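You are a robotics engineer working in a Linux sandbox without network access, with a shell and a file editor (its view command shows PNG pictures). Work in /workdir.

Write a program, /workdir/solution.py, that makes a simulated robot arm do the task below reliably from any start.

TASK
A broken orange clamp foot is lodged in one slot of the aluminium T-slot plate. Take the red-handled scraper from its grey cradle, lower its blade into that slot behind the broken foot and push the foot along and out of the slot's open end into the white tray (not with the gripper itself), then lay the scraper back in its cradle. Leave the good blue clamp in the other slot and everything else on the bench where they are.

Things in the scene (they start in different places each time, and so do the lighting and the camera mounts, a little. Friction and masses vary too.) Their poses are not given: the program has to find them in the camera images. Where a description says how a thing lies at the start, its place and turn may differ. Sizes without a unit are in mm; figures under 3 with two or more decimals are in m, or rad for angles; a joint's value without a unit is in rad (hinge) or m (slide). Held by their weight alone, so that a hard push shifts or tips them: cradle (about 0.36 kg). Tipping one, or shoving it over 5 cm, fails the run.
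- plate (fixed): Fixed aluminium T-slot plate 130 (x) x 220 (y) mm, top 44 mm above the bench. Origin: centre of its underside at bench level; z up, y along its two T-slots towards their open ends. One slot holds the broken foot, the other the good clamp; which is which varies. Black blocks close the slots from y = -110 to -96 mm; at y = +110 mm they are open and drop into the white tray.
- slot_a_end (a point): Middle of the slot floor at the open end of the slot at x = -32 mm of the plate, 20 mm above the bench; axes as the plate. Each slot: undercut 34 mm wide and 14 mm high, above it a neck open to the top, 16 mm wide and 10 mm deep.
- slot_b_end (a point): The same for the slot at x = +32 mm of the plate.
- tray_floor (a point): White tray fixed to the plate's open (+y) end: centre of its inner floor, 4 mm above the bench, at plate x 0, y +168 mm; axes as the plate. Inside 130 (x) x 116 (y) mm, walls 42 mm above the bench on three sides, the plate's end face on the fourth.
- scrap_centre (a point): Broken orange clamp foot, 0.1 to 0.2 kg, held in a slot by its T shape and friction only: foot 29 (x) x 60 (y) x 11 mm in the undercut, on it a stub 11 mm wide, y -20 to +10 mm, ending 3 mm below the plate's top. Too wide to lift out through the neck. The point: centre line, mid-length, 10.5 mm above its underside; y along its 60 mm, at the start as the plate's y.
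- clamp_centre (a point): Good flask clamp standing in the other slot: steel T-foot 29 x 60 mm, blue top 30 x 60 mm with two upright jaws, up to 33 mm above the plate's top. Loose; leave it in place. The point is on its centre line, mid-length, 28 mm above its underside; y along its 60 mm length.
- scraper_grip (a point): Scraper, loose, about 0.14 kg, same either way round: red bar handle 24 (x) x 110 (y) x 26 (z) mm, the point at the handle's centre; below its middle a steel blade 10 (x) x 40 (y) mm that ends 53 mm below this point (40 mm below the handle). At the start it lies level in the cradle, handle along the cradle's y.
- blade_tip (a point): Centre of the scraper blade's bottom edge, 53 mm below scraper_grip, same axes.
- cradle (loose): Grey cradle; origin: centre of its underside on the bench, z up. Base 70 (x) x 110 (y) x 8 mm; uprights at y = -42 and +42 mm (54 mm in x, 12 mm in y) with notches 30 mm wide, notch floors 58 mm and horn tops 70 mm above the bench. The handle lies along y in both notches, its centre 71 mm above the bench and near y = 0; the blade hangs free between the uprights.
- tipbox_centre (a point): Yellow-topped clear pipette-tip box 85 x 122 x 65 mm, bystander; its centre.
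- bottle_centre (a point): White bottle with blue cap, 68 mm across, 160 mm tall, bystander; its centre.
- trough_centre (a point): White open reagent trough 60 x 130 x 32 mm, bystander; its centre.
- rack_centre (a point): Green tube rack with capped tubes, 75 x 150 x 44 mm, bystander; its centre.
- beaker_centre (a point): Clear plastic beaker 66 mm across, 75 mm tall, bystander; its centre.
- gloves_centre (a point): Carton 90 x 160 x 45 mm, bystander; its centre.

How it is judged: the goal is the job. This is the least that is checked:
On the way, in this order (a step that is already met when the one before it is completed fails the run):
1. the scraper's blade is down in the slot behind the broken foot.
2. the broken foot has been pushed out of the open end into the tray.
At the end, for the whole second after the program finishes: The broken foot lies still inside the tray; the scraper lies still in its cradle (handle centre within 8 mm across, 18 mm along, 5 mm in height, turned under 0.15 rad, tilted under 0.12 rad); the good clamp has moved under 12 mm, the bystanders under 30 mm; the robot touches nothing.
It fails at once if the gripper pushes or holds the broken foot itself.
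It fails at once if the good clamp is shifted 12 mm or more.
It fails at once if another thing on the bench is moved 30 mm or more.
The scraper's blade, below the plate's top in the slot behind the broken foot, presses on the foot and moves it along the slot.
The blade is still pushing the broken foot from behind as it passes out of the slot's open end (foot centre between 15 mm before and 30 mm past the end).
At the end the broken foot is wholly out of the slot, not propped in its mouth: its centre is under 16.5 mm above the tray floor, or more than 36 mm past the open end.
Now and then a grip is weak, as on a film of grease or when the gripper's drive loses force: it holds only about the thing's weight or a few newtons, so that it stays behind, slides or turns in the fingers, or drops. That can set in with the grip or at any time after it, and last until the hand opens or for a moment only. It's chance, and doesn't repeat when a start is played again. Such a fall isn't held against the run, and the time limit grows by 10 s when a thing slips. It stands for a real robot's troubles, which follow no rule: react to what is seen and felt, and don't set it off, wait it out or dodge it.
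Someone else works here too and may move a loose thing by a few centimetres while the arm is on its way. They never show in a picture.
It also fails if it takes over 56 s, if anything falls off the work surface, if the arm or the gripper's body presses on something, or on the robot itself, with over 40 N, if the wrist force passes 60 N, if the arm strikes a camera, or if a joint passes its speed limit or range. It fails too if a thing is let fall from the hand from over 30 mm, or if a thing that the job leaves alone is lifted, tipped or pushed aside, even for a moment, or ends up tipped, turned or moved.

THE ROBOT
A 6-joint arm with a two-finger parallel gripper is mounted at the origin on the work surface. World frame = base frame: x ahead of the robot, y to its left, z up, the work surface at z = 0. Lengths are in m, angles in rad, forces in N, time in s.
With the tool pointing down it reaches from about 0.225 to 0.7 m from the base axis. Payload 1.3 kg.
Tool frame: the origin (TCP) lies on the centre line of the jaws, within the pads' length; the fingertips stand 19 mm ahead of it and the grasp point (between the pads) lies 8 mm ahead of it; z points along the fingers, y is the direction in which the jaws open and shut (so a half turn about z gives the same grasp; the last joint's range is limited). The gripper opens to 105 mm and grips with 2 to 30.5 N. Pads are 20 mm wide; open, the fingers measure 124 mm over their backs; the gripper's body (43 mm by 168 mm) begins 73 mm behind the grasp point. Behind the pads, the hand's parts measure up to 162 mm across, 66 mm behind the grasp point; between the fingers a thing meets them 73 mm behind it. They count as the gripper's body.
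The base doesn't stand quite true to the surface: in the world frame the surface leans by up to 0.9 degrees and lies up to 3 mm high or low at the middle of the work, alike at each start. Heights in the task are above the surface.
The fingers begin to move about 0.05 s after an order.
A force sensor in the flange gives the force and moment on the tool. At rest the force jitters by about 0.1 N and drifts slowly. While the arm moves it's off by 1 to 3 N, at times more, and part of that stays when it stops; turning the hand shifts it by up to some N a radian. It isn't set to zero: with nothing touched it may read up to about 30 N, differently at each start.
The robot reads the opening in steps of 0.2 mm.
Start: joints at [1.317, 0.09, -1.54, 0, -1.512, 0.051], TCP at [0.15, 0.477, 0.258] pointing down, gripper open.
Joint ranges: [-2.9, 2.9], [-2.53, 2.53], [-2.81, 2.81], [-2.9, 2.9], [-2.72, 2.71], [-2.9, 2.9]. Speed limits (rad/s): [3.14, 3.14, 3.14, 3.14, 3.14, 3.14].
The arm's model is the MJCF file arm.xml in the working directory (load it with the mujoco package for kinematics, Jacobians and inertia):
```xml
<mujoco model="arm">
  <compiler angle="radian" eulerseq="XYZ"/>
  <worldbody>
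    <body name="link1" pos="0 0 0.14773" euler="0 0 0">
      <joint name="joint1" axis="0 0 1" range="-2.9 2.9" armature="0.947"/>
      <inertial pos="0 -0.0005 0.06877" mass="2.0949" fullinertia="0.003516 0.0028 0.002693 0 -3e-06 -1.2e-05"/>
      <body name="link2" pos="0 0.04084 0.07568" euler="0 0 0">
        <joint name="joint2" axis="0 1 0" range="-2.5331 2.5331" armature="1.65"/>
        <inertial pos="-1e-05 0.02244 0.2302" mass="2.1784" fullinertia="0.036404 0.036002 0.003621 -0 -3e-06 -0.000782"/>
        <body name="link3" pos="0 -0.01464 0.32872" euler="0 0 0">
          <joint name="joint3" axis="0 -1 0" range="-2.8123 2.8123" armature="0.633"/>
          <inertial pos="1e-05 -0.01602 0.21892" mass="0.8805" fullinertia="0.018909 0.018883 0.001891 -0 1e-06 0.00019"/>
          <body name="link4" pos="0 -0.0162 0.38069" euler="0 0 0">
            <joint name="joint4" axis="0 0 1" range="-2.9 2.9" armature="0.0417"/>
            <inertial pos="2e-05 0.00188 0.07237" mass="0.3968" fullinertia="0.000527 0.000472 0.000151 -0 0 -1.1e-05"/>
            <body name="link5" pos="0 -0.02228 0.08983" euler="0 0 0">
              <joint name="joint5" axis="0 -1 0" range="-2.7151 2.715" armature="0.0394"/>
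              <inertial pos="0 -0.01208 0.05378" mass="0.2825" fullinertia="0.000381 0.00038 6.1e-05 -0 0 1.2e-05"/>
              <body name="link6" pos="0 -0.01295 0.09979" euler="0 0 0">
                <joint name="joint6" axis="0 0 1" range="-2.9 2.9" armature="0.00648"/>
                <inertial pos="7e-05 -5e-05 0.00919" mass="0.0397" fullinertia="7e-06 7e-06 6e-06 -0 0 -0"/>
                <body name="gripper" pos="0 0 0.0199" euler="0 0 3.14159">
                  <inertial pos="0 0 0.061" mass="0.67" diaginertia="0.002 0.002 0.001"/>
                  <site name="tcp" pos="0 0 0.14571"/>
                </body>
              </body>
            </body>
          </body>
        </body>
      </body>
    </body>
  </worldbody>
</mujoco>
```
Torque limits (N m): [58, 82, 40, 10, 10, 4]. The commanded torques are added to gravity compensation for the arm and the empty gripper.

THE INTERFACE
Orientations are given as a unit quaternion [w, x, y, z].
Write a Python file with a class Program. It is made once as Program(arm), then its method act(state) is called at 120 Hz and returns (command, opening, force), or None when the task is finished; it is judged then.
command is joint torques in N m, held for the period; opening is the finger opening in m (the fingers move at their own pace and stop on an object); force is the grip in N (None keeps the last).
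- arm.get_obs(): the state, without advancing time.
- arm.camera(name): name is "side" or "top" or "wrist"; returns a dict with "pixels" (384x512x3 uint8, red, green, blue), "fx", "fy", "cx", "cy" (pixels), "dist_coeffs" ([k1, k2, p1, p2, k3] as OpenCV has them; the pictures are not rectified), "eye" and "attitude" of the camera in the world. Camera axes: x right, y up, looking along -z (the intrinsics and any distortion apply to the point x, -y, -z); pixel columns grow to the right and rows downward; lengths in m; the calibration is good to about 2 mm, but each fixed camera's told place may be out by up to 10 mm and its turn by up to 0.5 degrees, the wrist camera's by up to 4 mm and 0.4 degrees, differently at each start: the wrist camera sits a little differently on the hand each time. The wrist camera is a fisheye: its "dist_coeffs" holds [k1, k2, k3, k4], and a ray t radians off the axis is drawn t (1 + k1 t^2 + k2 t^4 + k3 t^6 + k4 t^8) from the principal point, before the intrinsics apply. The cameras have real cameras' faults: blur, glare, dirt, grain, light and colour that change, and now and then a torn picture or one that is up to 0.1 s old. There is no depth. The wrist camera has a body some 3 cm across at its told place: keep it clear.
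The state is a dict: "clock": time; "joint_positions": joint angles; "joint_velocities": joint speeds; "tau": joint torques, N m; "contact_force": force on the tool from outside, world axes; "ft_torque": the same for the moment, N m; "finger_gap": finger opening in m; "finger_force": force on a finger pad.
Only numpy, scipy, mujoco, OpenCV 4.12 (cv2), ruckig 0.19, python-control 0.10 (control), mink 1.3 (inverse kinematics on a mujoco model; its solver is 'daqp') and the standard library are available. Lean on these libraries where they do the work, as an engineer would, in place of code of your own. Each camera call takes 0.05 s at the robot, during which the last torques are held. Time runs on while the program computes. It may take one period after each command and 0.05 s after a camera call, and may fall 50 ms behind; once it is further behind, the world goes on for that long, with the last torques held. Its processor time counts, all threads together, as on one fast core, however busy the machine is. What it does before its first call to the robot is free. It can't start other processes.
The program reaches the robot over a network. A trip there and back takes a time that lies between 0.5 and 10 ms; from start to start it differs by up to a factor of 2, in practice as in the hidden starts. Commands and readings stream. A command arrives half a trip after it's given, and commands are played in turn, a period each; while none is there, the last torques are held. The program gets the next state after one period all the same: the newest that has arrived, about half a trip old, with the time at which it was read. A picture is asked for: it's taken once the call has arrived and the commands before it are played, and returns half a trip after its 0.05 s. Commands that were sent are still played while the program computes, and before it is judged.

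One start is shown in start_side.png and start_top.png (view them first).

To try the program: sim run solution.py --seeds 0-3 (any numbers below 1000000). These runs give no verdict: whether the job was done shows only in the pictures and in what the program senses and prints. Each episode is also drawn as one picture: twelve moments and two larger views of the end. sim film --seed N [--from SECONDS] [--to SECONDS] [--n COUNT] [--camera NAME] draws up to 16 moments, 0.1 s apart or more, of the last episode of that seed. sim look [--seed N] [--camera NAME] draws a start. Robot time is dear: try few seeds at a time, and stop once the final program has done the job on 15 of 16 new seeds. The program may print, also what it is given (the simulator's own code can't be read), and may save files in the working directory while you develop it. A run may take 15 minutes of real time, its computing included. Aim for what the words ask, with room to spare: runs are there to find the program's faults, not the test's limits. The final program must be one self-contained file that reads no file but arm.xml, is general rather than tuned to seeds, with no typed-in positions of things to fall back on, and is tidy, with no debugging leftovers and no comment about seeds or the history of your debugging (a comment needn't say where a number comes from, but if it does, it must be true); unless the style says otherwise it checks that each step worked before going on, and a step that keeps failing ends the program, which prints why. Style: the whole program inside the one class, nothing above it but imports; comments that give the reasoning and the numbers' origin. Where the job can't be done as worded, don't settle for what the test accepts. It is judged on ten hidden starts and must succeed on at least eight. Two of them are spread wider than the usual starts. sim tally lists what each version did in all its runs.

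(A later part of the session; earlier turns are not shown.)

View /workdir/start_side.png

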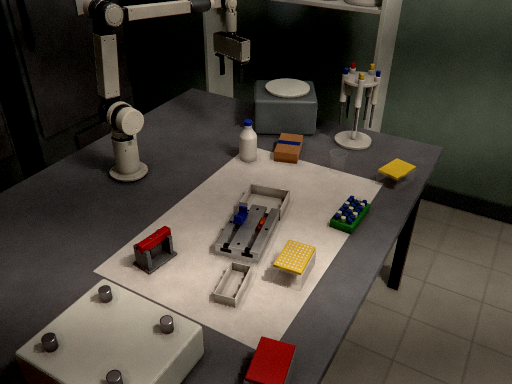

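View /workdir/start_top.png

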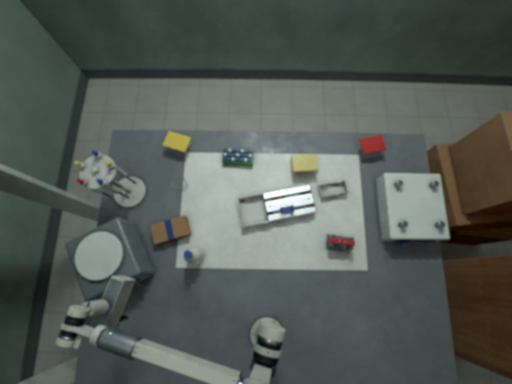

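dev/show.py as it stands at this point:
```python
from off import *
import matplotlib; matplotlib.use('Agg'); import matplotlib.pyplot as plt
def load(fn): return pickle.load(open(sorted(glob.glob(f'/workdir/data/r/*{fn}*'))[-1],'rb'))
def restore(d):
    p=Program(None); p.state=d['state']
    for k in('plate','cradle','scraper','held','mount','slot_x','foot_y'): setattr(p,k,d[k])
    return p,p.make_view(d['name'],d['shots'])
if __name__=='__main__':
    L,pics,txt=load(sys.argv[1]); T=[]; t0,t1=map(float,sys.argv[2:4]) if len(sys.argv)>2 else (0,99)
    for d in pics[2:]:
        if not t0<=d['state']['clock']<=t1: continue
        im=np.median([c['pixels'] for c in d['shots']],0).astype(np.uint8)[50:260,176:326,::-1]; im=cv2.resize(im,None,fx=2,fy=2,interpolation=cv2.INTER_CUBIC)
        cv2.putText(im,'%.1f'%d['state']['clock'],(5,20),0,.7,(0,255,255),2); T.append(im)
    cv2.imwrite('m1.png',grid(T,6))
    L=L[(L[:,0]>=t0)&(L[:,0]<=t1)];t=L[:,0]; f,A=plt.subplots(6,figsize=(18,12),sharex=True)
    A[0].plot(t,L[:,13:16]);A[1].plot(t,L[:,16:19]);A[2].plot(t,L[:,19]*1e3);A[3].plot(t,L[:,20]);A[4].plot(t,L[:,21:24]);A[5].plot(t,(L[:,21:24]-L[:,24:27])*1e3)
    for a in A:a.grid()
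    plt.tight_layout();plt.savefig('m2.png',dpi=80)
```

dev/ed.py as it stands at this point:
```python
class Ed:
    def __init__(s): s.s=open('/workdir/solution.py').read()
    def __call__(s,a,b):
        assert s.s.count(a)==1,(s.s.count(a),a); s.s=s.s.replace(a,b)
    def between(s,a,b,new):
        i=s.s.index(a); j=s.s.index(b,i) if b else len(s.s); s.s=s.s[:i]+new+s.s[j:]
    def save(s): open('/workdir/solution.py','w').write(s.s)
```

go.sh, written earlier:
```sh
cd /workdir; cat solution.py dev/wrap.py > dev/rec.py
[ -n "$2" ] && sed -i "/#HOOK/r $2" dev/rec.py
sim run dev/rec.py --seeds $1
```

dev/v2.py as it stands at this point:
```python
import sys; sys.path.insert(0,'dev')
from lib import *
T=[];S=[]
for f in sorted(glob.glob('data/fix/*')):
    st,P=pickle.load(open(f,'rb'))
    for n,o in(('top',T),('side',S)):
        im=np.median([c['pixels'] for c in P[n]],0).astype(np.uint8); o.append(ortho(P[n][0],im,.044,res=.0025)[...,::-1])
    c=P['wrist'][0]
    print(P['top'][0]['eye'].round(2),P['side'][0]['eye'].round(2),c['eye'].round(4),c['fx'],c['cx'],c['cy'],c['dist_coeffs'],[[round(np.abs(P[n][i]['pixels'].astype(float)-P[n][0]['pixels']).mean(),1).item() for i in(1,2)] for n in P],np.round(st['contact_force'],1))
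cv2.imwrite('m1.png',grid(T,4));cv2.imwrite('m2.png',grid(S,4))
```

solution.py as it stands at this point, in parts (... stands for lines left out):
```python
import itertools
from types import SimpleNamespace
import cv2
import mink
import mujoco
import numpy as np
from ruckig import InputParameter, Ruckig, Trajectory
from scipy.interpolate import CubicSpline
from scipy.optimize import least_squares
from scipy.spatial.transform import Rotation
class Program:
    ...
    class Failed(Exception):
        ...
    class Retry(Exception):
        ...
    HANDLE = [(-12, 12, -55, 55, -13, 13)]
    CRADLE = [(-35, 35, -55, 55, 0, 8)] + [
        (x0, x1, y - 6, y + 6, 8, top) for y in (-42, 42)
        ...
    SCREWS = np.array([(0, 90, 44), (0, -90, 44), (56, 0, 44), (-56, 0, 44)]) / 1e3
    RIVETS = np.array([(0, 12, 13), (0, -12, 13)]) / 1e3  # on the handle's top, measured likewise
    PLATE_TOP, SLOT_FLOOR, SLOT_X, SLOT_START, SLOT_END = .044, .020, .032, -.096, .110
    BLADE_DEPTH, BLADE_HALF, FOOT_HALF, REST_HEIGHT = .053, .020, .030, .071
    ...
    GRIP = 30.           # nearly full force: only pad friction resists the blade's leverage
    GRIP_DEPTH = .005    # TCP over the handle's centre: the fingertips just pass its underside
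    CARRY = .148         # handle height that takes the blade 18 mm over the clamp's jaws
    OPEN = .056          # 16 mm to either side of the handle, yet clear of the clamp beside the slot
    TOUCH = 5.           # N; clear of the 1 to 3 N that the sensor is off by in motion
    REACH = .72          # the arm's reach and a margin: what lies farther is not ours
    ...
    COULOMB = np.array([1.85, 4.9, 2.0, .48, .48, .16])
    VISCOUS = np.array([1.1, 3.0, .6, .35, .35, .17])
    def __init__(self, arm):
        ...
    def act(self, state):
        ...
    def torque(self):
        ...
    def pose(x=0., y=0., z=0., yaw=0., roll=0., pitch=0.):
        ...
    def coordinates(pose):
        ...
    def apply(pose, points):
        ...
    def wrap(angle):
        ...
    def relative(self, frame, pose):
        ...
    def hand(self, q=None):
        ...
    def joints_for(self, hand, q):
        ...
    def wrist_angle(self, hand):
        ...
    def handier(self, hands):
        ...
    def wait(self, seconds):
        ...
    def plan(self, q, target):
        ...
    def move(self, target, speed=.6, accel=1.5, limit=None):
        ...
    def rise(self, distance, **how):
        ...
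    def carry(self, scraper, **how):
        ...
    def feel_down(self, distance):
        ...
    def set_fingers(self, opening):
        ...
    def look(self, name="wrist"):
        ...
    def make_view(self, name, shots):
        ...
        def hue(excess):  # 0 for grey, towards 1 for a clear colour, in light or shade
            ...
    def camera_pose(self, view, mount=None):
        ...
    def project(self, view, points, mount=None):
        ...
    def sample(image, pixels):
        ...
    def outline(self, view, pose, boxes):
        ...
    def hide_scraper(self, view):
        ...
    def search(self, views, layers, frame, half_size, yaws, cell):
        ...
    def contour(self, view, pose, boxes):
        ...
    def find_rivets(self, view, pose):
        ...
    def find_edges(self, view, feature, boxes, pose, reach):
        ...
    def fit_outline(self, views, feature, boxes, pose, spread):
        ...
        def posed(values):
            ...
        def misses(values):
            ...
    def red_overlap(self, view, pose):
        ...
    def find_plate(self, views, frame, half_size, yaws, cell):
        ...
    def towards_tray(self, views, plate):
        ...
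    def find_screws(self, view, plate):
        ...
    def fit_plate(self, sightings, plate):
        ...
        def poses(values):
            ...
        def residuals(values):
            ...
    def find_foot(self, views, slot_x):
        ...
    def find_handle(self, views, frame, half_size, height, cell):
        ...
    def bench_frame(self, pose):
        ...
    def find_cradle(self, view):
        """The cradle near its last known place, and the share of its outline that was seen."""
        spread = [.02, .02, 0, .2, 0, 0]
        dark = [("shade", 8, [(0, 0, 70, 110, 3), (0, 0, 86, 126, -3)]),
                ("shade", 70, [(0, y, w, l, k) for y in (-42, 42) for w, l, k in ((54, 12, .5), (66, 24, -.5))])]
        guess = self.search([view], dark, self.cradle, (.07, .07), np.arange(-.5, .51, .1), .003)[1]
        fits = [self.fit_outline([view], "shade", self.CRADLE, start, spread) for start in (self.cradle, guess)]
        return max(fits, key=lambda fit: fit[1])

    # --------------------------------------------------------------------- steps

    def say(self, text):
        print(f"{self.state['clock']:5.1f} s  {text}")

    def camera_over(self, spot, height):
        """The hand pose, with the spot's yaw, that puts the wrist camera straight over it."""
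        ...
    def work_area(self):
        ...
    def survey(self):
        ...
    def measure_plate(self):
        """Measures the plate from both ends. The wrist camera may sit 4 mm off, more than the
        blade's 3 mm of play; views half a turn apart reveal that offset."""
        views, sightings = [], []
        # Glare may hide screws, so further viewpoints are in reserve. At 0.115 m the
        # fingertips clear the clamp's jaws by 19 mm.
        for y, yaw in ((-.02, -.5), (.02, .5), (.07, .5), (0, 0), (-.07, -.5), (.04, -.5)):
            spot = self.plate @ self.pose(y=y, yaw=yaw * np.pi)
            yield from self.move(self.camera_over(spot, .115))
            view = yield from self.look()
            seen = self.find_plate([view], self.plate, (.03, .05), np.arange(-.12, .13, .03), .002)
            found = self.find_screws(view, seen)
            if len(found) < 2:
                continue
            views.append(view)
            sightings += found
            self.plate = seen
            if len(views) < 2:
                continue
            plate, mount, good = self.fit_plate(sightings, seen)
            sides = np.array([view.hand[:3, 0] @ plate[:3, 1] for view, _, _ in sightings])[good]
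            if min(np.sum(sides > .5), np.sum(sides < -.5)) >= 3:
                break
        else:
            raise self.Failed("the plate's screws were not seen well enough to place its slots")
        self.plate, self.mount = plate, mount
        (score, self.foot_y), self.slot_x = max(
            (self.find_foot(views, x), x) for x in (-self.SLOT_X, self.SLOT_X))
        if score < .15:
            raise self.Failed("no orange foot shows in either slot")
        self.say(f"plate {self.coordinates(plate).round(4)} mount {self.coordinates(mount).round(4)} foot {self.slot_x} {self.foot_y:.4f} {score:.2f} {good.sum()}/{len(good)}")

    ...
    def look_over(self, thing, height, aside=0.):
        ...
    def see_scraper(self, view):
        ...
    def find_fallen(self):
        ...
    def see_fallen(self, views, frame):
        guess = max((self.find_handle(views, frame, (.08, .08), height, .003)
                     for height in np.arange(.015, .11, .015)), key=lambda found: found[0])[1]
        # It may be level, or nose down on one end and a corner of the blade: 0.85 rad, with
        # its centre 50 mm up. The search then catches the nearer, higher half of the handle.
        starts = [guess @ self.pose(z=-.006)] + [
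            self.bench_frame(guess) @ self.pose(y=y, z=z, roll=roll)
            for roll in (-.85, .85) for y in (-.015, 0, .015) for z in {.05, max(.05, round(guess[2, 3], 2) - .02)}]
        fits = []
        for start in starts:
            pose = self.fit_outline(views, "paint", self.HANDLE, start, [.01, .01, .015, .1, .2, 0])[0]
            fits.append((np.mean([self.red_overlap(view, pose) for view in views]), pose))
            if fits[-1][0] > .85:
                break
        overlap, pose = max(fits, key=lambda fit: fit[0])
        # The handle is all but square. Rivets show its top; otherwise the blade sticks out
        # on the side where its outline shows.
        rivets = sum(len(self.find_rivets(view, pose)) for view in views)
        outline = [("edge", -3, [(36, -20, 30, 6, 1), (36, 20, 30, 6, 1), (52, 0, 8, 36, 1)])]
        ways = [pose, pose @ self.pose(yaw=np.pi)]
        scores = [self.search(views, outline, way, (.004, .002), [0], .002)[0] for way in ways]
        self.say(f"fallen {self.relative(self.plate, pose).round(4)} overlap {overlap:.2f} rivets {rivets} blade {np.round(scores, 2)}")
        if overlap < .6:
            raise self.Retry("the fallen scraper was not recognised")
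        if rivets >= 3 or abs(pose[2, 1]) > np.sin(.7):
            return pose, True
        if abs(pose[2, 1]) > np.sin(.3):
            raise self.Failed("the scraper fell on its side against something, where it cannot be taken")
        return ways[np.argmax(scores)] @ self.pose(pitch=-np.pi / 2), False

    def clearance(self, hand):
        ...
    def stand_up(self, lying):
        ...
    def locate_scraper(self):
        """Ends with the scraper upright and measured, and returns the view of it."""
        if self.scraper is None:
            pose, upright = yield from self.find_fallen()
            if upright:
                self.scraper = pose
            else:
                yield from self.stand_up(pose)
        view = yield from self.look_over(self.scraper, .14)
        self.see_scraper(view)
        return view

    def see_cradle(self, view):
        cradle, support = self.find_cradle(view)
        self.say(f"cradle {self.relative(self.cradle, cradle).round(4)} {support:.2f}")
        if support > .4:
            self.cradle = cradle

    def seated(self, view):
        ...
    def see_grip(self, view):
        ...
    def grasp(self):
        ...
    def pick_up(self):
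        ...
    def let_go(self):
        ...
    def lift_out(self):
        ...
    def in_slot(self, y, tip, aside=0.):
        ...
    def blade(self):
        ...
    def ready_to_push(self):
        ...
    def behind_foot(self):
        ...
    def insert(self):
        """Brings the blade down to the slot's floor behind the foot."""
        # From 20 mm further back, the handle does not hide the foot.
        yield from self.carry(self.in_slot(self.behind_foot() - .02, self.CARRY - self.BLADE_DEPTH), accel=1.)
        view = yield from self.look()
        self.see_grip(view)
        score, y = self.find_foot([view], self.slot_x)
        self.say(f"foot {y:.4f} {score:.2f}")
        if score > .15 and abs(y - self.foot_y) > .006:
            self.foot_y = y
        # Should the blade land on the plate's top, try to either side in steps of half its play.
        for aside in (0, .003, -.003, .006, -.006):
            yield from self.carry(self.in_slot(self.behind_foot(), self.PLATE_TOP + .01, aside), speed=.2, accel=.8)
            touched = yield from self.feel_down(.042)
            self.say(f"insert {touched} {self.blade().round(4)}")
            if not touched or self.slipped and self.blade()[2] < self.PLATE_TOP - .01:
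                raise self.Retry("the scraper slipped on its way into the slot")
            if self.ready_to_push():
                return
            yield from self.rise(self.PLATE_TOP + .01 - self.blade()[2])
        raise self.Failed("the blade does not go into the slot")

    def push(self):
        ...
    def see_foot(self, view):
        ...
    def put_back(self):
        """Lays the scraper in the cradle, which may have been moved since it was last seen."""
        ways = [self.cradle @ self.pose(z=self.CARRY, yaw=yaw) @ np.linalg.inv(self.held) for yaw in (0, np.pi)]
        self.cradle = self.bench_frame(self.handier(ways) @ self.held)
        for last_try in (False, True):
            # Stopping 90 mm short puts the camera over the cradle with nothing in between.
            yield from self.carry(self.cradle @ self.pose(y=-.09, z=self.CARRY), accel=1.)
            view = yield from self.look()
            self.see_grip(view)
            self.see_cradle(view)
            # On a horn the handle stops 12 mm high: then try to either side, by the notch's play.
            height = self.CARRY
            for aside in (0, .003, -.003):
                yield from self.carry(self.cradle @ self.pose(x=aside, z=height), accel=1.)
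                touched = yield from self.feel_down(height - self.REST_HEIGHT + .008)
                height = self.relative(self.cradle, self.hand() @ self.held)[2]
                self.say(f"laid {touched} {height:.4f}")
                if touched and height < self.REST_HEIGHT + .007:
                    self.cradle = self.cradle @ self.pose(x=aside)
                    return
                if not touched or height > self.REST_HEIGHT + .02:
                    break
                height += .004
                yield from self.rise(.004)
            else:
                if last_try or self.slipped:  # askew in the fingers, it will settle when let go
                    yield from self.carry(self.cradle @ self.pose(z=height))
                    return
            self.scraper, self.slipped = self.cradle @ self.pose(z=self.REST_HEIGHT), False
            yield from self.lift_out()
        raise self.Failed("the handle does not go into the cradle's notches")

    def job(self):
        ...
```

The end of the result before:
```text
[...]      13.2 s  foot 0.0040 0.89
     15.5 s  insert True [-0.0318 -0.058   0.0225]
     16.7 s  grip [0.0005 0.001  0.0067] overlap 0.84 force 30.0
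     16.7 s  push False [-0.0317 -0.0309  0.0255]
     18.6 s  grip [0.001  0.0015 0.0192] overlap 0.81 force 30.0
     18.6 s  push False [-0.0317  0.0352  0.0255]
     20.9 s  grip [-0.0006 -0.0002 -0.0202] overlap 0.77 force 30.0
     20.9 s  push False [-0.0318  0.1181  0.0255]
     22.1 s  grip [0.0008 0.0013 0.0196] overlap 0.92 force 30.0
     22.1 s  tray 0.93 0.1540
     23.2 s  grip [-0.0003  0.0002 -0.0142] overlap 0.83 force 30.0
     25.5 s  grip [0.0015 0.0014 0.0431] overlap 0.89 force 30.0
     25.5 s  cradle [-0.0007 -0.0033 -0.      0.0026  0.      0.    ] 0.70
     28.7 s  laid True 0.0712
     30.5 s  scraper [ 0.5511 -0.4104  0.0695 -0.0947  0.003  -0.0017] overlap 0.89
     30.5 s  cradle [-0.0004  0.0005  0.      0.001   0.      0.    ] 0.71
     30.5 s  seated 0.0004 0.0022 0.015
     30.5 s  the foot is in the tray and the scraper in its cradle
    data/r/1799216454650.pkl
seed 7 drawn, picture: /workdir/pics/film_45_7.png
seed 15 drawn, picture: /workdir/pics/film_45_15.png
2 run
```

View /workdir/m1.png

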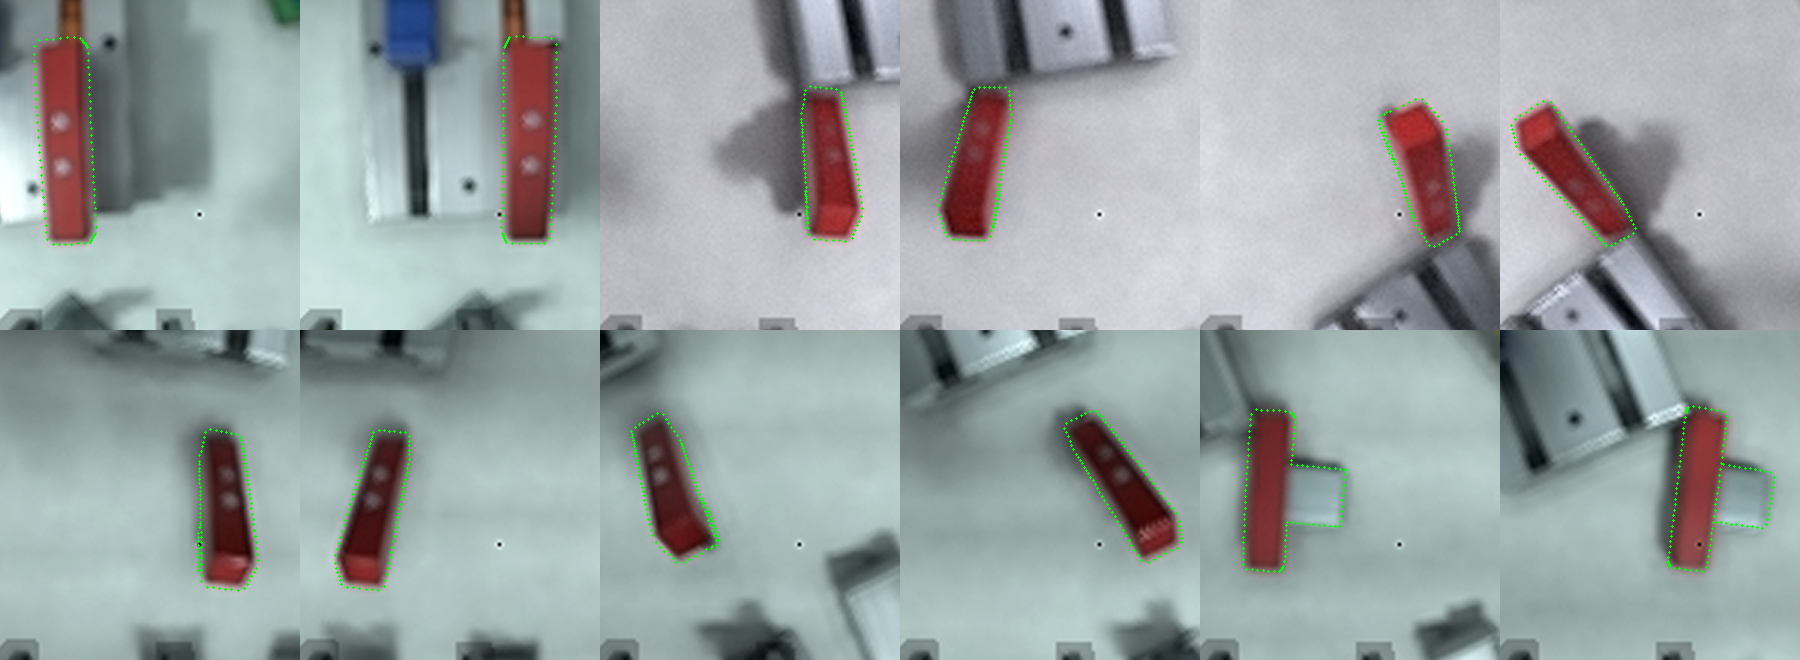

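```bash
cd /workdir; cat > dev/t7.py <<'E'
from show import *
T=[];rng=np.random.default_rng(0)
for fn in sorted(glob.glob('data/r/*')):
    L,pics,txt=pickle.load(open(fn,'rb'))
    if pics and len(sys.argv)>1 and fn<'data/r/'+sys.argv[1]: continue
    for t,s in txt:
        if not s.startswith('cradle ['): continue
        d=min(pics,key=lambda d:abs(d['state']['clock']-t)); p,v=restore(d)
        if p.held is not None: p.hide_scraper(v)
        c0=p.cradle; c,sup=p.find_cradle(v); err=[]
        for k in range(6):
            p.cradle=c0@p.pose(*rng.uniform(-.04,.04,2),0,rng.uniform(-.3,.3)); e=p.relative(c,p.find_cradle(v)[0]); err.append(np.abs(e[[0,1,3]]))
        print(fn[-8:-4],round(t,1),(p.relative(c0,c)[[0,1,3]]*1e3).round(1),round(sup,2),'perturbed',(np.max(err,0)*1e3).round(1))
        u=p.project(v,c[:3,3]+[0,0,.04]).astype(int); im=draw(p,v,d['shots'],[(c,p.CRADLE,(0,255,255))],(u[1]-40,u[1]+40,u[0]-30,u[0]+30),5); cv2.putText(im,fn[-8:-4],(2,14),0,.5,(0,0,255),1); T.append(im)
cv2.imwrite('m1.png',grid(T,6))
E
python dev/t7.py
```

View /workdir/m1.png

```text
2507 30.7 [1.  2.7 2.9] 0.71 perturbed [0.  0.1 2.3]
3342 27.5 [ 0.2 -3.5 22.4] 0.66 perturbed [ 0.8 17.9 79.5]
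9067 24.3 [ 1.  -3.5 16.6] 0.64 perturbed [ 1.2  3.2 46.7]
5894 26.0 [ 2.6 -7.2 -1.2] 0.61 perturbed [ 0.2  0.2 12.9]
5894 30.7 [  0.2   1.5 -27.1] 0.69 perturbed [ 0.1  0.1 12.1]
5894 35.4 [  0.9   0.4 -13.9] 0.68 perturbed [ 0.8  0.8 33.1]
7523 18.4 [1.3 4.  1.5] 0.78 perturbed [0.  0.1 0.6]
3856 29.0 [ 1.4  3.4 31.3] 0.61 perturbed [ 1.8  2.7 53.8]
3856 35.2 [ -1.6   0.5 -23.4] 0.8 perturbed [0.1 0.3 1.7]
2174 17.8 [-1.7 -7.8 -2.9] 0.91 perturbed [0.  0.2 0.7]
2174 29.4 [-0.  -0.2  5.1] 0.93 perturbed [0.1 0.  2. ]
6831 27.9 [ 0.2 -4.   7.6] 0.94 perturbed [0.1 0.1 1.9]
6831 39.5 [-0.1 -0.1  4.3] 0.94 perturbed [0.3 0.  4.2]
6831 50.9 [ 0.2 -0.1 -3.8] 0.94 perturbed [0.1 0.  1.7]
4650 25.5 [-0.7 -3.3  3.2] 0.69 perturbed [0.1 0.1 3.9]
4650 30.5 [-0.4  0.5  0. ] 0.71 perturbed [0.  0.1 1.5]
6065 24.9 [ 2.   0.3 -5.2] 0.48 perturbed [ 31.5  84.5 471.5]
6065 31.9 [-0.6  1.1 13.5] 0.63 perturbed [0.1 0.2 1.5]
```

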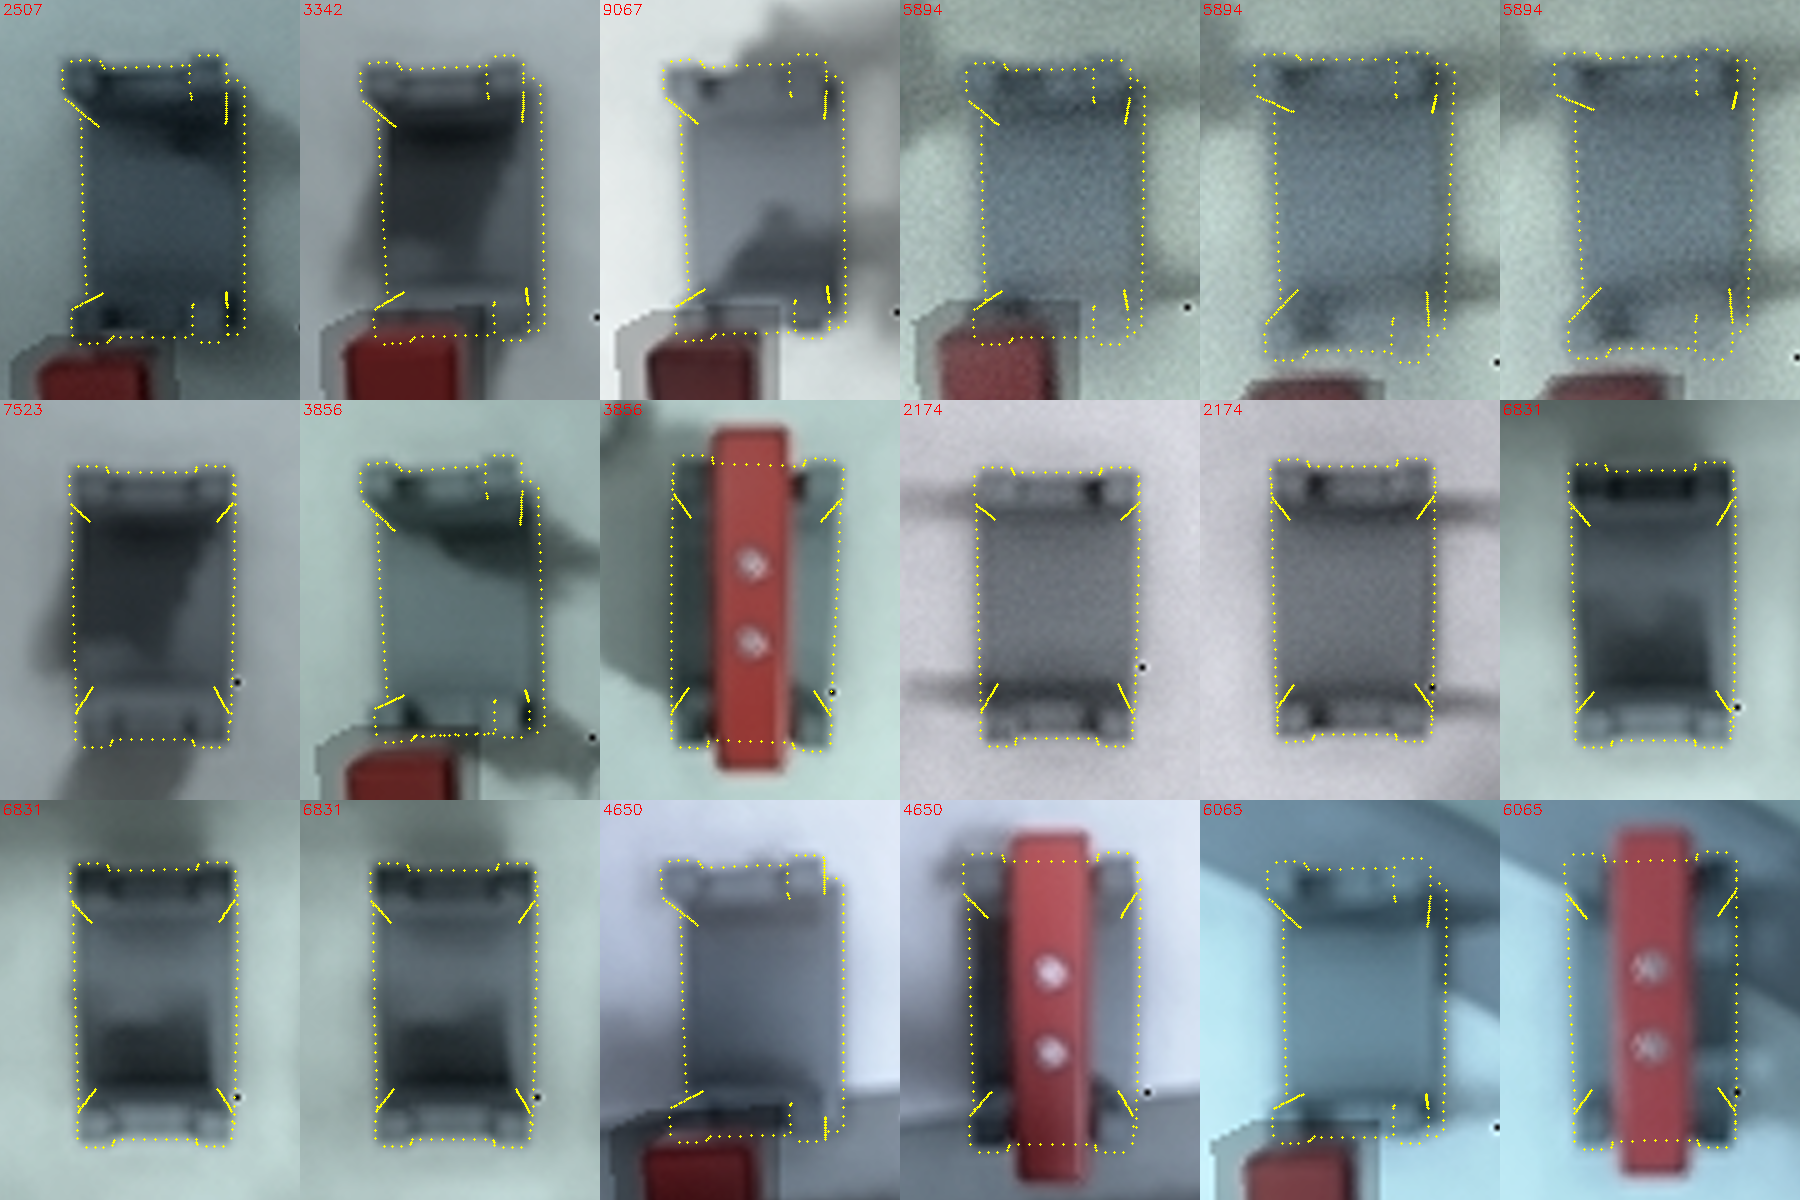

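```bash
cd /workdir; cat > dev/t8.py <<'E'
from show import *
T=[]
for f in [sorted(glob.glob('data/fix/*'))[i] for i in(7,15)]:
    st,P=pickle.load(open(f,'rb'))
    for z in(.06,.09,.12,.15):
        a,b=[ortho(P[n][2],P[n][2]['pixels'],z,.25,.85,-.85,-.25,.0015).mean(2) for n in('top','side')]
        im=np.dstack([a,a,b]).astype(np.uint8); im[:,::67]=0; cv2.putText(im,str(z),(2,14),0,.5,(0,255,255),1); T.append(im)
cv2.imwrite('m1.png',grid(T,4))
for fn in sorted(glob.glob('data/r/*'))[1:]:
    L,pics,txt=pickle.load(open(fn,'rb')); a=pics[3]['scraper']; b=pics[6]['scraper']; print((a-b)[:2,3].round(3),end=' ')
E
python dev/t8.py
```

View /workdir/m1.png

```text
[-0.005  0.019] [ 0.002 -0.005] [0.006 0.001] [-0.009  0.009] [-0.003  0.003] [0.004 0.001] [-0.004 -0.009] [0.003 0.004] [0.003 0.003] [ 0.003 -0.005] [-0.009  0.009] [0.001 0.006] [-0.005  0.008] [-0.001  0.003] [-0.002  0.007]
```

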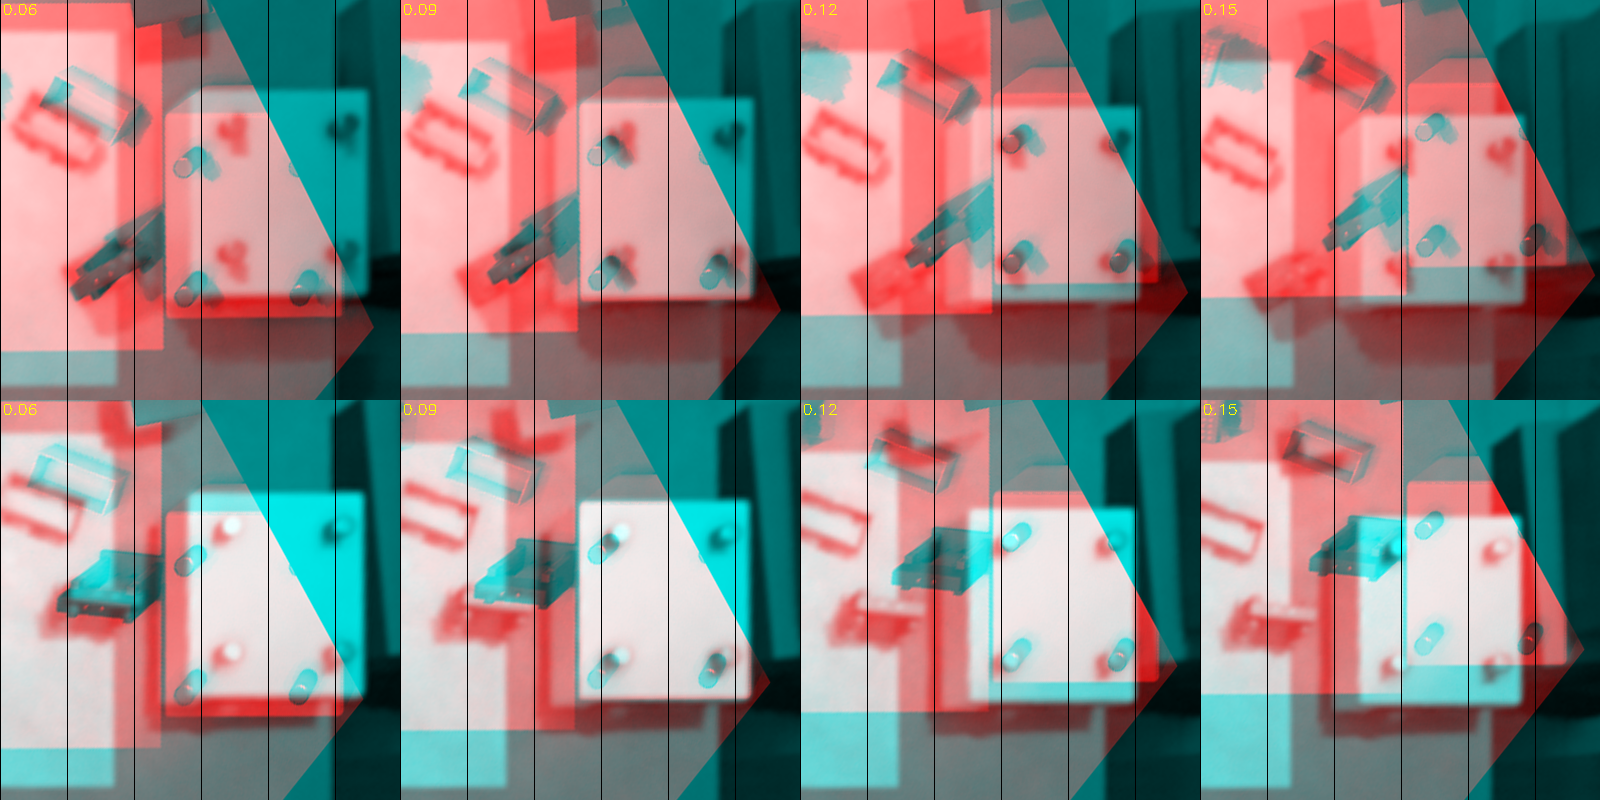

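```bash
cd /workdir; python - <<'E'
import sys; sys.path.insert(0,'dev')
from ed import Ed
R=Ed()
R.between("        dark = [(\"shade\", 8","    # --------------------------------------------------------------------- steps",'''        ends = (-42, 42)
        dark = [("shade", 8, [(0, 0, 70, 110, 3), (0, 0, 86, 126, -3)]),
                ("shade", 70, [(0, y, w, l, k) for y in ends for w, l, k in ((54, 12, .5), (66, 24, -.5))])]
        # Off the mat it is no darker than the bench, and only its edges tell.
        lines = [("edge", 8, [(x, 0, 5, 90, 1) for x in (-34, 34)] + [(0, 0, 50, 50, -1)]),
                 ("edge", 64, [(0, 1.1 * y, 54, 6, .5) for y in ends])]
        starts = [self.cradle] + [self.search([view], layers, self.cradle, (.06, .06), np.arange(-.4, .41, .1), .003)[1]
                                  for layers in (dark, lines)]
        fits = [self.fit_outline([view], "shade", self.CRADLE, start, spread) for start in starts]
        # Another place must be clearly better than the last known one.
        return fits[np.argmax([support for _, support in fits] + np.array([.05, 0, 0]))]

''')
R("""        if support > .4:
            self.cradle = cradle
""","""        shift = self.relative(self.cradle, cradle)
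        if abs(shift[0]) < .004 and abs(shift[3]) < .05:
            # It has not been moved sideways. Shadows bias each fit by a millimetre or two, so
            # the earlier measurement counts as much as this one.
            shift[[0, 3]] /= 2
        if support > .4:
            self.cradle = self.cradle @ self.pose(*shift)
""")
R.between("        ways = [self.cradle @ self.pose(z=self.CARRY, yaw","            view = yield from self.look()\n            self.see_grip(view)\n            self.see_cradle",'''        # The hand stops short of the cradle to look at it: on the plate's side, where there
        # is nothing as tall as the blade is high, unless joint 6 cannot turn that way.
        self.cradle = min((self.cradle @ self.pose(yaw=yaw) for yaw in (0, np.pi)), key=lambda way: (
            abs(self.wrist_angle(way @ np.linalg.inv(self.held))) > 2.5, way[:3, 1] @ (self.plate - way)[:3, 3]))
        for last_try in (False, True):
            # This puts the camera over the cradle's centre line with nothing in between.
            yield from self.carry(self.cradle @ self.pose(self.lens[1], -.095, self.CARRY), accel=1.)
''')
R("self.look_over(self.scraper, .14)","self.look_over(self.scraper, .15)")
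R.between("        # Should the blade land on the plate's top","            touched = yield from self.feel_down(.042)",'''        # Should the blade land on the foot, try further back; should it land on the plate's
        # top, to either side in steps of half its play.
        first = self.behind_foot()
        further = max(first - .03, self.SLOT_START + self.BLADE_HALF + .005)
        for y, aside in ((first, 0), (further, 0), *((first, aside) for aside in (.003, -.003, .006, -.006))):
            yield from self.carry(self.in_slot(y, self.PLATE_TOP + .01, aside), speed=.2, accel=.8)
''')
R("""        if rivets >= 3 or abs(pose[2, 1]) > np.sin(.7):
            return pose, True""","""        if rivets >= 3 or abs(pose[2, 1]) > np.sin(.7):
            return self.pose(*self.coordinates(pose)[:5]), True""")
R.save()
E
python dev/t7.py
cat > dev/hook_weak.py <<'E'
    def push(s):
        if not hasattr(s,'_weak'): s._weak=s.state['clock']+np.random.default_rng().uniform(.3,4.5); print('test weak from',s._weak)
        yield from super().push()
    def torque(s):
        if s.state['clock']>getattr(s,'_weak',1e9):
            s.GRIP=2.
            if s.opening>.03: s._weak=1e9; s.GRIP=30.
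        return super().torque()
E
bash dev/go.sh 16-18 dev/hook_weak.py
```

```text
2507 30.7 [1.  2.7 2.9] 0.71 perturbed [0.  0.2 2.8]
3342 27.5 [-0.2 -4.7  7.1] 0.65 perturbed [ 1.9  0.2 40.5]
9067 24.3 [ 0.8 -3.4 15.6] 0.61 perturbed [  0.6  15.8 127.8]
5894 26.0 [ 2.6 -7.2 -1.2] 0.61 perturbed [0.1 0.2 7.3]
5894 30.7 [  0.3   1.5 -28.1] 0.68 perturbed [ 0.2  1.5 52.6]
5894 35.4 [  0.9   0.4 -13.9] 0.68 perturbed [ 0.8  0.8 33.1]
7523 18.4 [1.3 4.  1.5] 0.78 perturbed [0.1 0.6 1.8]
3856 29.0 [ 1.4  3.4 31.3] 0.61 perturbed [ 1.8  2.7 52.9]
3856 35.2 [ -1.6   0.5 -23.4] 0.8 perturbed [0.1 0.3 1.7]
2174 17.8 [-1.7 -7.6 -3.3] 0.91 perturbed [0.  0.3 1. ]
2174 29.4 [-0.  -0.2  5.1] 0.93 perturbed [0.1 0.  2. ]
6831 27.9 [ 0.2 -4.   7.6] 0.94 perturbed [0.1 0.1 1.9]
6831 39.5 [-0.1 -0.1  4.3] 0.94 perturbed [0.3 0.  4.2]
6831 50.9 [ 0.2 -0.1 -3.8] 0.94 perturbed [0.  0.1 1.7]
4650 25.5 [-0.8 -3.2  1.6] 0.69 perturbed [0.1 0.1 1.8]
4650 30.5 [-0.4  0.5  0. ] 0.71 perturbed [0.1 0.6 3.6]
6065 24.9 [ 2.   0.3 -5.2] 0.48 perturbed [ 0.8  3.5 58.4]
6065 31.9 [-0.6  1.1 13.5] 0.63 perturbed [0.3 0.5 8.2]
seed 16: ran (30.12 s, 0.48 s of it while the program computed)
  peaks (forces smoothed over 0.04 s; joint_speed as a share of its limit): {'wrist_N': 4.31, 'joint_speed': 0.76}
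  printed:
      5.7 s  plate [ 0.5954 -0.0383 -0.0005 -0.0764  0.0032 -0.0016] mount [ 0.0014 -0.0024 -0.0015  0.0002  0.0014  0.0013] foot 0.032 0.0350 0.85 7/7
      7.0 s  scraper [ 0.5211 -0.2513  0.0697  0.1566  0.0028 -0.0023] overlap 0.93
      8.0 s  scraper [ 0.5216 -0.2508  0.0697  0.1659  0.0027 -0.0024] overlap 0.85
      9.0 s  scraper [ 0.5213 -0.2504  0.0697  0.1514  0.0028 -0.0023] overlap 0.84
      9.5 s  grip [-0.002  -0.0037 -0.0422] overlap 0.87 force 30.0
     10.6 s  grip [0.001  0.0011 0.0315] overlap 0.82 force 30.0
     11.9 s  grip [0.0011 0.0016 0.041 ] overlap 0.77 force 30.0
     11.9 s  foot 0.0360 0.78
     14.3 s  insert True [ 0.0322 -0.0273  0.0213]
    test weak from 17.4491706154481
     15.6 s  grip [0.0005 0.0009 0.0205] overlap 0.72 force 30.0
     15.6 s  push False [ 0.0327 -0.0001  0.0243]
     17.1 s  grip [0.0007 0.001  0.0289] overlap 0.76 force 30.0
     17.1 s  push False [0.0325 0.0349 0.0244]
     19.4 s  grip [0.0015 0.0023 0.0414] overlap 0.77 force 2.0
     19.4 s  push False [0.0323 0.118  0.0244]
     20.6 s  grip [0.0007 0.0011 0.0242] overlap 0.77 force 2.0
     20.6 s  tray 0.88 0.1560
     21.6 s  grip [0.001  0.0014 0.0405] overlap 0.78 force 2.0
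     23.5 s  grip [0.0022 0.0021 0.0368] overlap 0.94 force 2.0
     23.5 s  cradle [ 0.0008 -0.0016 -0.      0.0103  0.      0.    ] 0.75
     26.8 s  laid True 0.0712
     28.6 s  scraper [ 0.5206 -0.2497  0.0697 -2.9849 -0.0028  0.0023] overlap 0.91
     28.6 s  cradle [ 0.0004  0.0005 -0.      0.0046  0.      0.    ] 0.78
     28.6 s  seated 0.0000 0.0003 0.002
     28.6 s  the foot is in the tray and the scraper in its cradle
    data/r/1799216576870.pkl
seed 17: ran (30.22 s, 0.29 s of it while the program computed)
  peaks (forces smoothed over 0.04 s; joint_speed as a share of its limit): {'wrist_N': 4.36, 'joint_speed': 0.76}
  printed:
      5.8 s  plate [ 0.5889 -0.0313 -0.0004 -0.0691  0.0034  0.0029] mount [ 0.0011  0.0015 -0.0001  0.0002 -0.0011  0.001 ] foot -0.032 0.0160 0.90 8/8
      7.1 s  scraper [ 0.5377 -0.2459  0.07    0.0741  0.0038  0.0024] overlap 0.89
      8.0 s  scraper [ 0.5377 -0.2455  0.07    0.0575  0.0037  0.0024] overlap 0.94
      9.1 s  scraper [ 0.5375 -0.2452  0.07    0.0498  0.0037  0.0025] overlap 0.93
      9.6 s  grip [ 0.0008 -0.0001  0.0194] overlap 0.95 force 29.9
     10.7 s  grip [0.0008 0.0007 0.0326] overlap 0.88 force 29.9
     11.9 s  grip [0.0008 0.0012 0.026 ] overlap 0.86 force 29.9
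     11.9 s  foot 0.0150 0.89
     14.3 s  insert True [-0.0317 -0.0462  0.021 ]
    test weak from 17.03042457187667
     15.6 s  grip [0.0012 0.0016 0.0395] overlap 0.88 force 29.9
     15.6 s  push False [-0.0313 -0.0192  0.024 ]
     17.3 s  grip [0.0007 0.0012 0.0232] overlap 0.87 force 2.0
     17.3 s  push False [-0.0313  0.0348  0.0241]
     19.5 s  grip [-0.0005  0.0002 -0.0189] overlap 0.95 force 2.0
     19.5 s  push False [-0.0315  0.1177  0.0241]
     20.7 s  grip [0.0006 0.0012 0.0045] overlap 0.88 force 2.0
     20.7 s  tray 0.95 0.1520
     21.8 s  grip [-0.0006 -0.0001 -0.0198] overlap 0.89 force 2.0
     23.7 s  grip [-0.0021 -0.0019 -0.0062] overlap 0.81 force 2.0
     23.7 s  cradle [ 0.0001 -0.006  -0.      0.011   0.      0.    ] 0.70
     26.9 s  laid True 0.0712
     28.7 s  scraper [ 0.5374 -0.2382  0.07   -3.0792 -0.0037 -0.0024] overlap 0.89
     28.7 s  cradle [ 0.0001 -0.0005  0.      0.0031  0.      0.    ] 0.78
     28.7 s  seated 0.0004 0.0005 0.006
     28.7 s  the foot is in the tray and the scraper in its cradle
    data/r/1799216576226.pkl
seed 18: ran (38.67 s, 0.83 s of it while the program computed)
  peaks (forces smoothed over 0.04 s; joint_speed as a share of its limit): {'wrist_N': 4.75, 'joint_speed': 0.76}
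  printed:
      5.8 s  plate [ 0.5947  0.0652  0.0001 -0.2119  0.0047  0.0009] mount [ 0.0002 -0.0029 -0.0008  0.0001  0.0002  0.0004] foot -0.032 0.0270 0.46 8/8
      7.5 s  scraper [ 0.4936 -0.3484  0.0691  0.2402  0.0046 -0.0012] overlap 0.91
      8.4 s  scraper [ 0.4933 -0.3479  0.0691  0.2321  0.0046 -0.0012] overlap 0.87
      9.4 s  scraper [ 0.4937 -0.3477  0.0691  0.2386  0.0046 -0.0012] overlap 0.84
      9.9 s  grip [ 0.0001 -0.0021  0.0397] overlap 0.84 force 30.0
     11.0 s  grip [-0.0007 -0.0063  0.0084] overlap 0.82 force 30.0
     13.2 s  trying again: the scraper slipped as it was lifted
     15.0 s  scraper [ 0.4934 -0.3485  0.0691  0.2355  0.0046 -0.0012] overlap 0.91
     15.9 s  scraper [ 0.493  -0.348   0.0691  0.2272  0.0046 -0.0012] overlap 0.87
     17.0 s  scraper [ 0.4934 -0.3477  0.0691  0.2349  0.0046 -0.0012] overlap 0.84
     17.4 s  grip [-0.0001 -0.0026  0.0454] overlap 0.84 force 30.0
     18.5 s  grip [-0.0002 -0.0003 -0.0057] overlap 0.81 force 30.0
     20.2 s  grip [0.0002 0.0004 0.0093] overlap 0.78 force 30.0
     20.2 s  foot 0.0290 0.29
     22.6 s  insert True [-0.0317 -0.0352  0.0216]
    test weak from 26.15845110012889
     23.8 s  grip [-0.0001  0.0002  0.0092] overlap 0.78 force 30.0
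     23.8 s  push False [-0.0316 -0.0079  0.0246]
     25.3 s  grip [ 0.0003  0.0008 -0.0024] overlap 0.72 force 30.0
     25.3 s  push False [-0.0316  0.0351  0.0247]
     27.8 s  grip [ 0.0014  0.0018 -0.011 ] overlap 0.73 force 2.0
     27.8 s  push False [-0.0317  0.118   0.0246]
     29.2 s  grip [ 0.0033 -0.0017 -0.0152] overlap 0.76 force 2.0
     29.2 s  tray 0.84 0.1540
     30.2 s  grip [ 0.0029 -0.0025 -0.0067] overlap 0.75 force 2.0
     32.1 s  grip [ 0.002  -0.0026 -0.0349] overlap 0.77 force 2.0
     32.1 s  cradle [-0.0015  0.0049  0.      0.0076  0.      0.    ] 0.78
     35.3 s  laid True 0.0740
     37.1 s  scraper [ 0.4957 -0.3546  0.0691 -2.8925 -0.0046  0.0013] overlap 0.92
     37.1 s  cradle [ 0.     -0.0013 -0.     -0.0041  0.      0.    ] 0.79
     37.1 s  seated 0.0004 0.0037 0.009
     37.1 s  the foot is in the tray and the scraper in its cradle
    data/r/1799216589166.pkl
seed 16 drawn, picture: /workdir/pics/film_48_16.png
seed 17 drawn, picture: /workdir/pics/film_48_17.png
seed 18 drawn, picture: /workdir/pics/film_48_18.png
3 run
```

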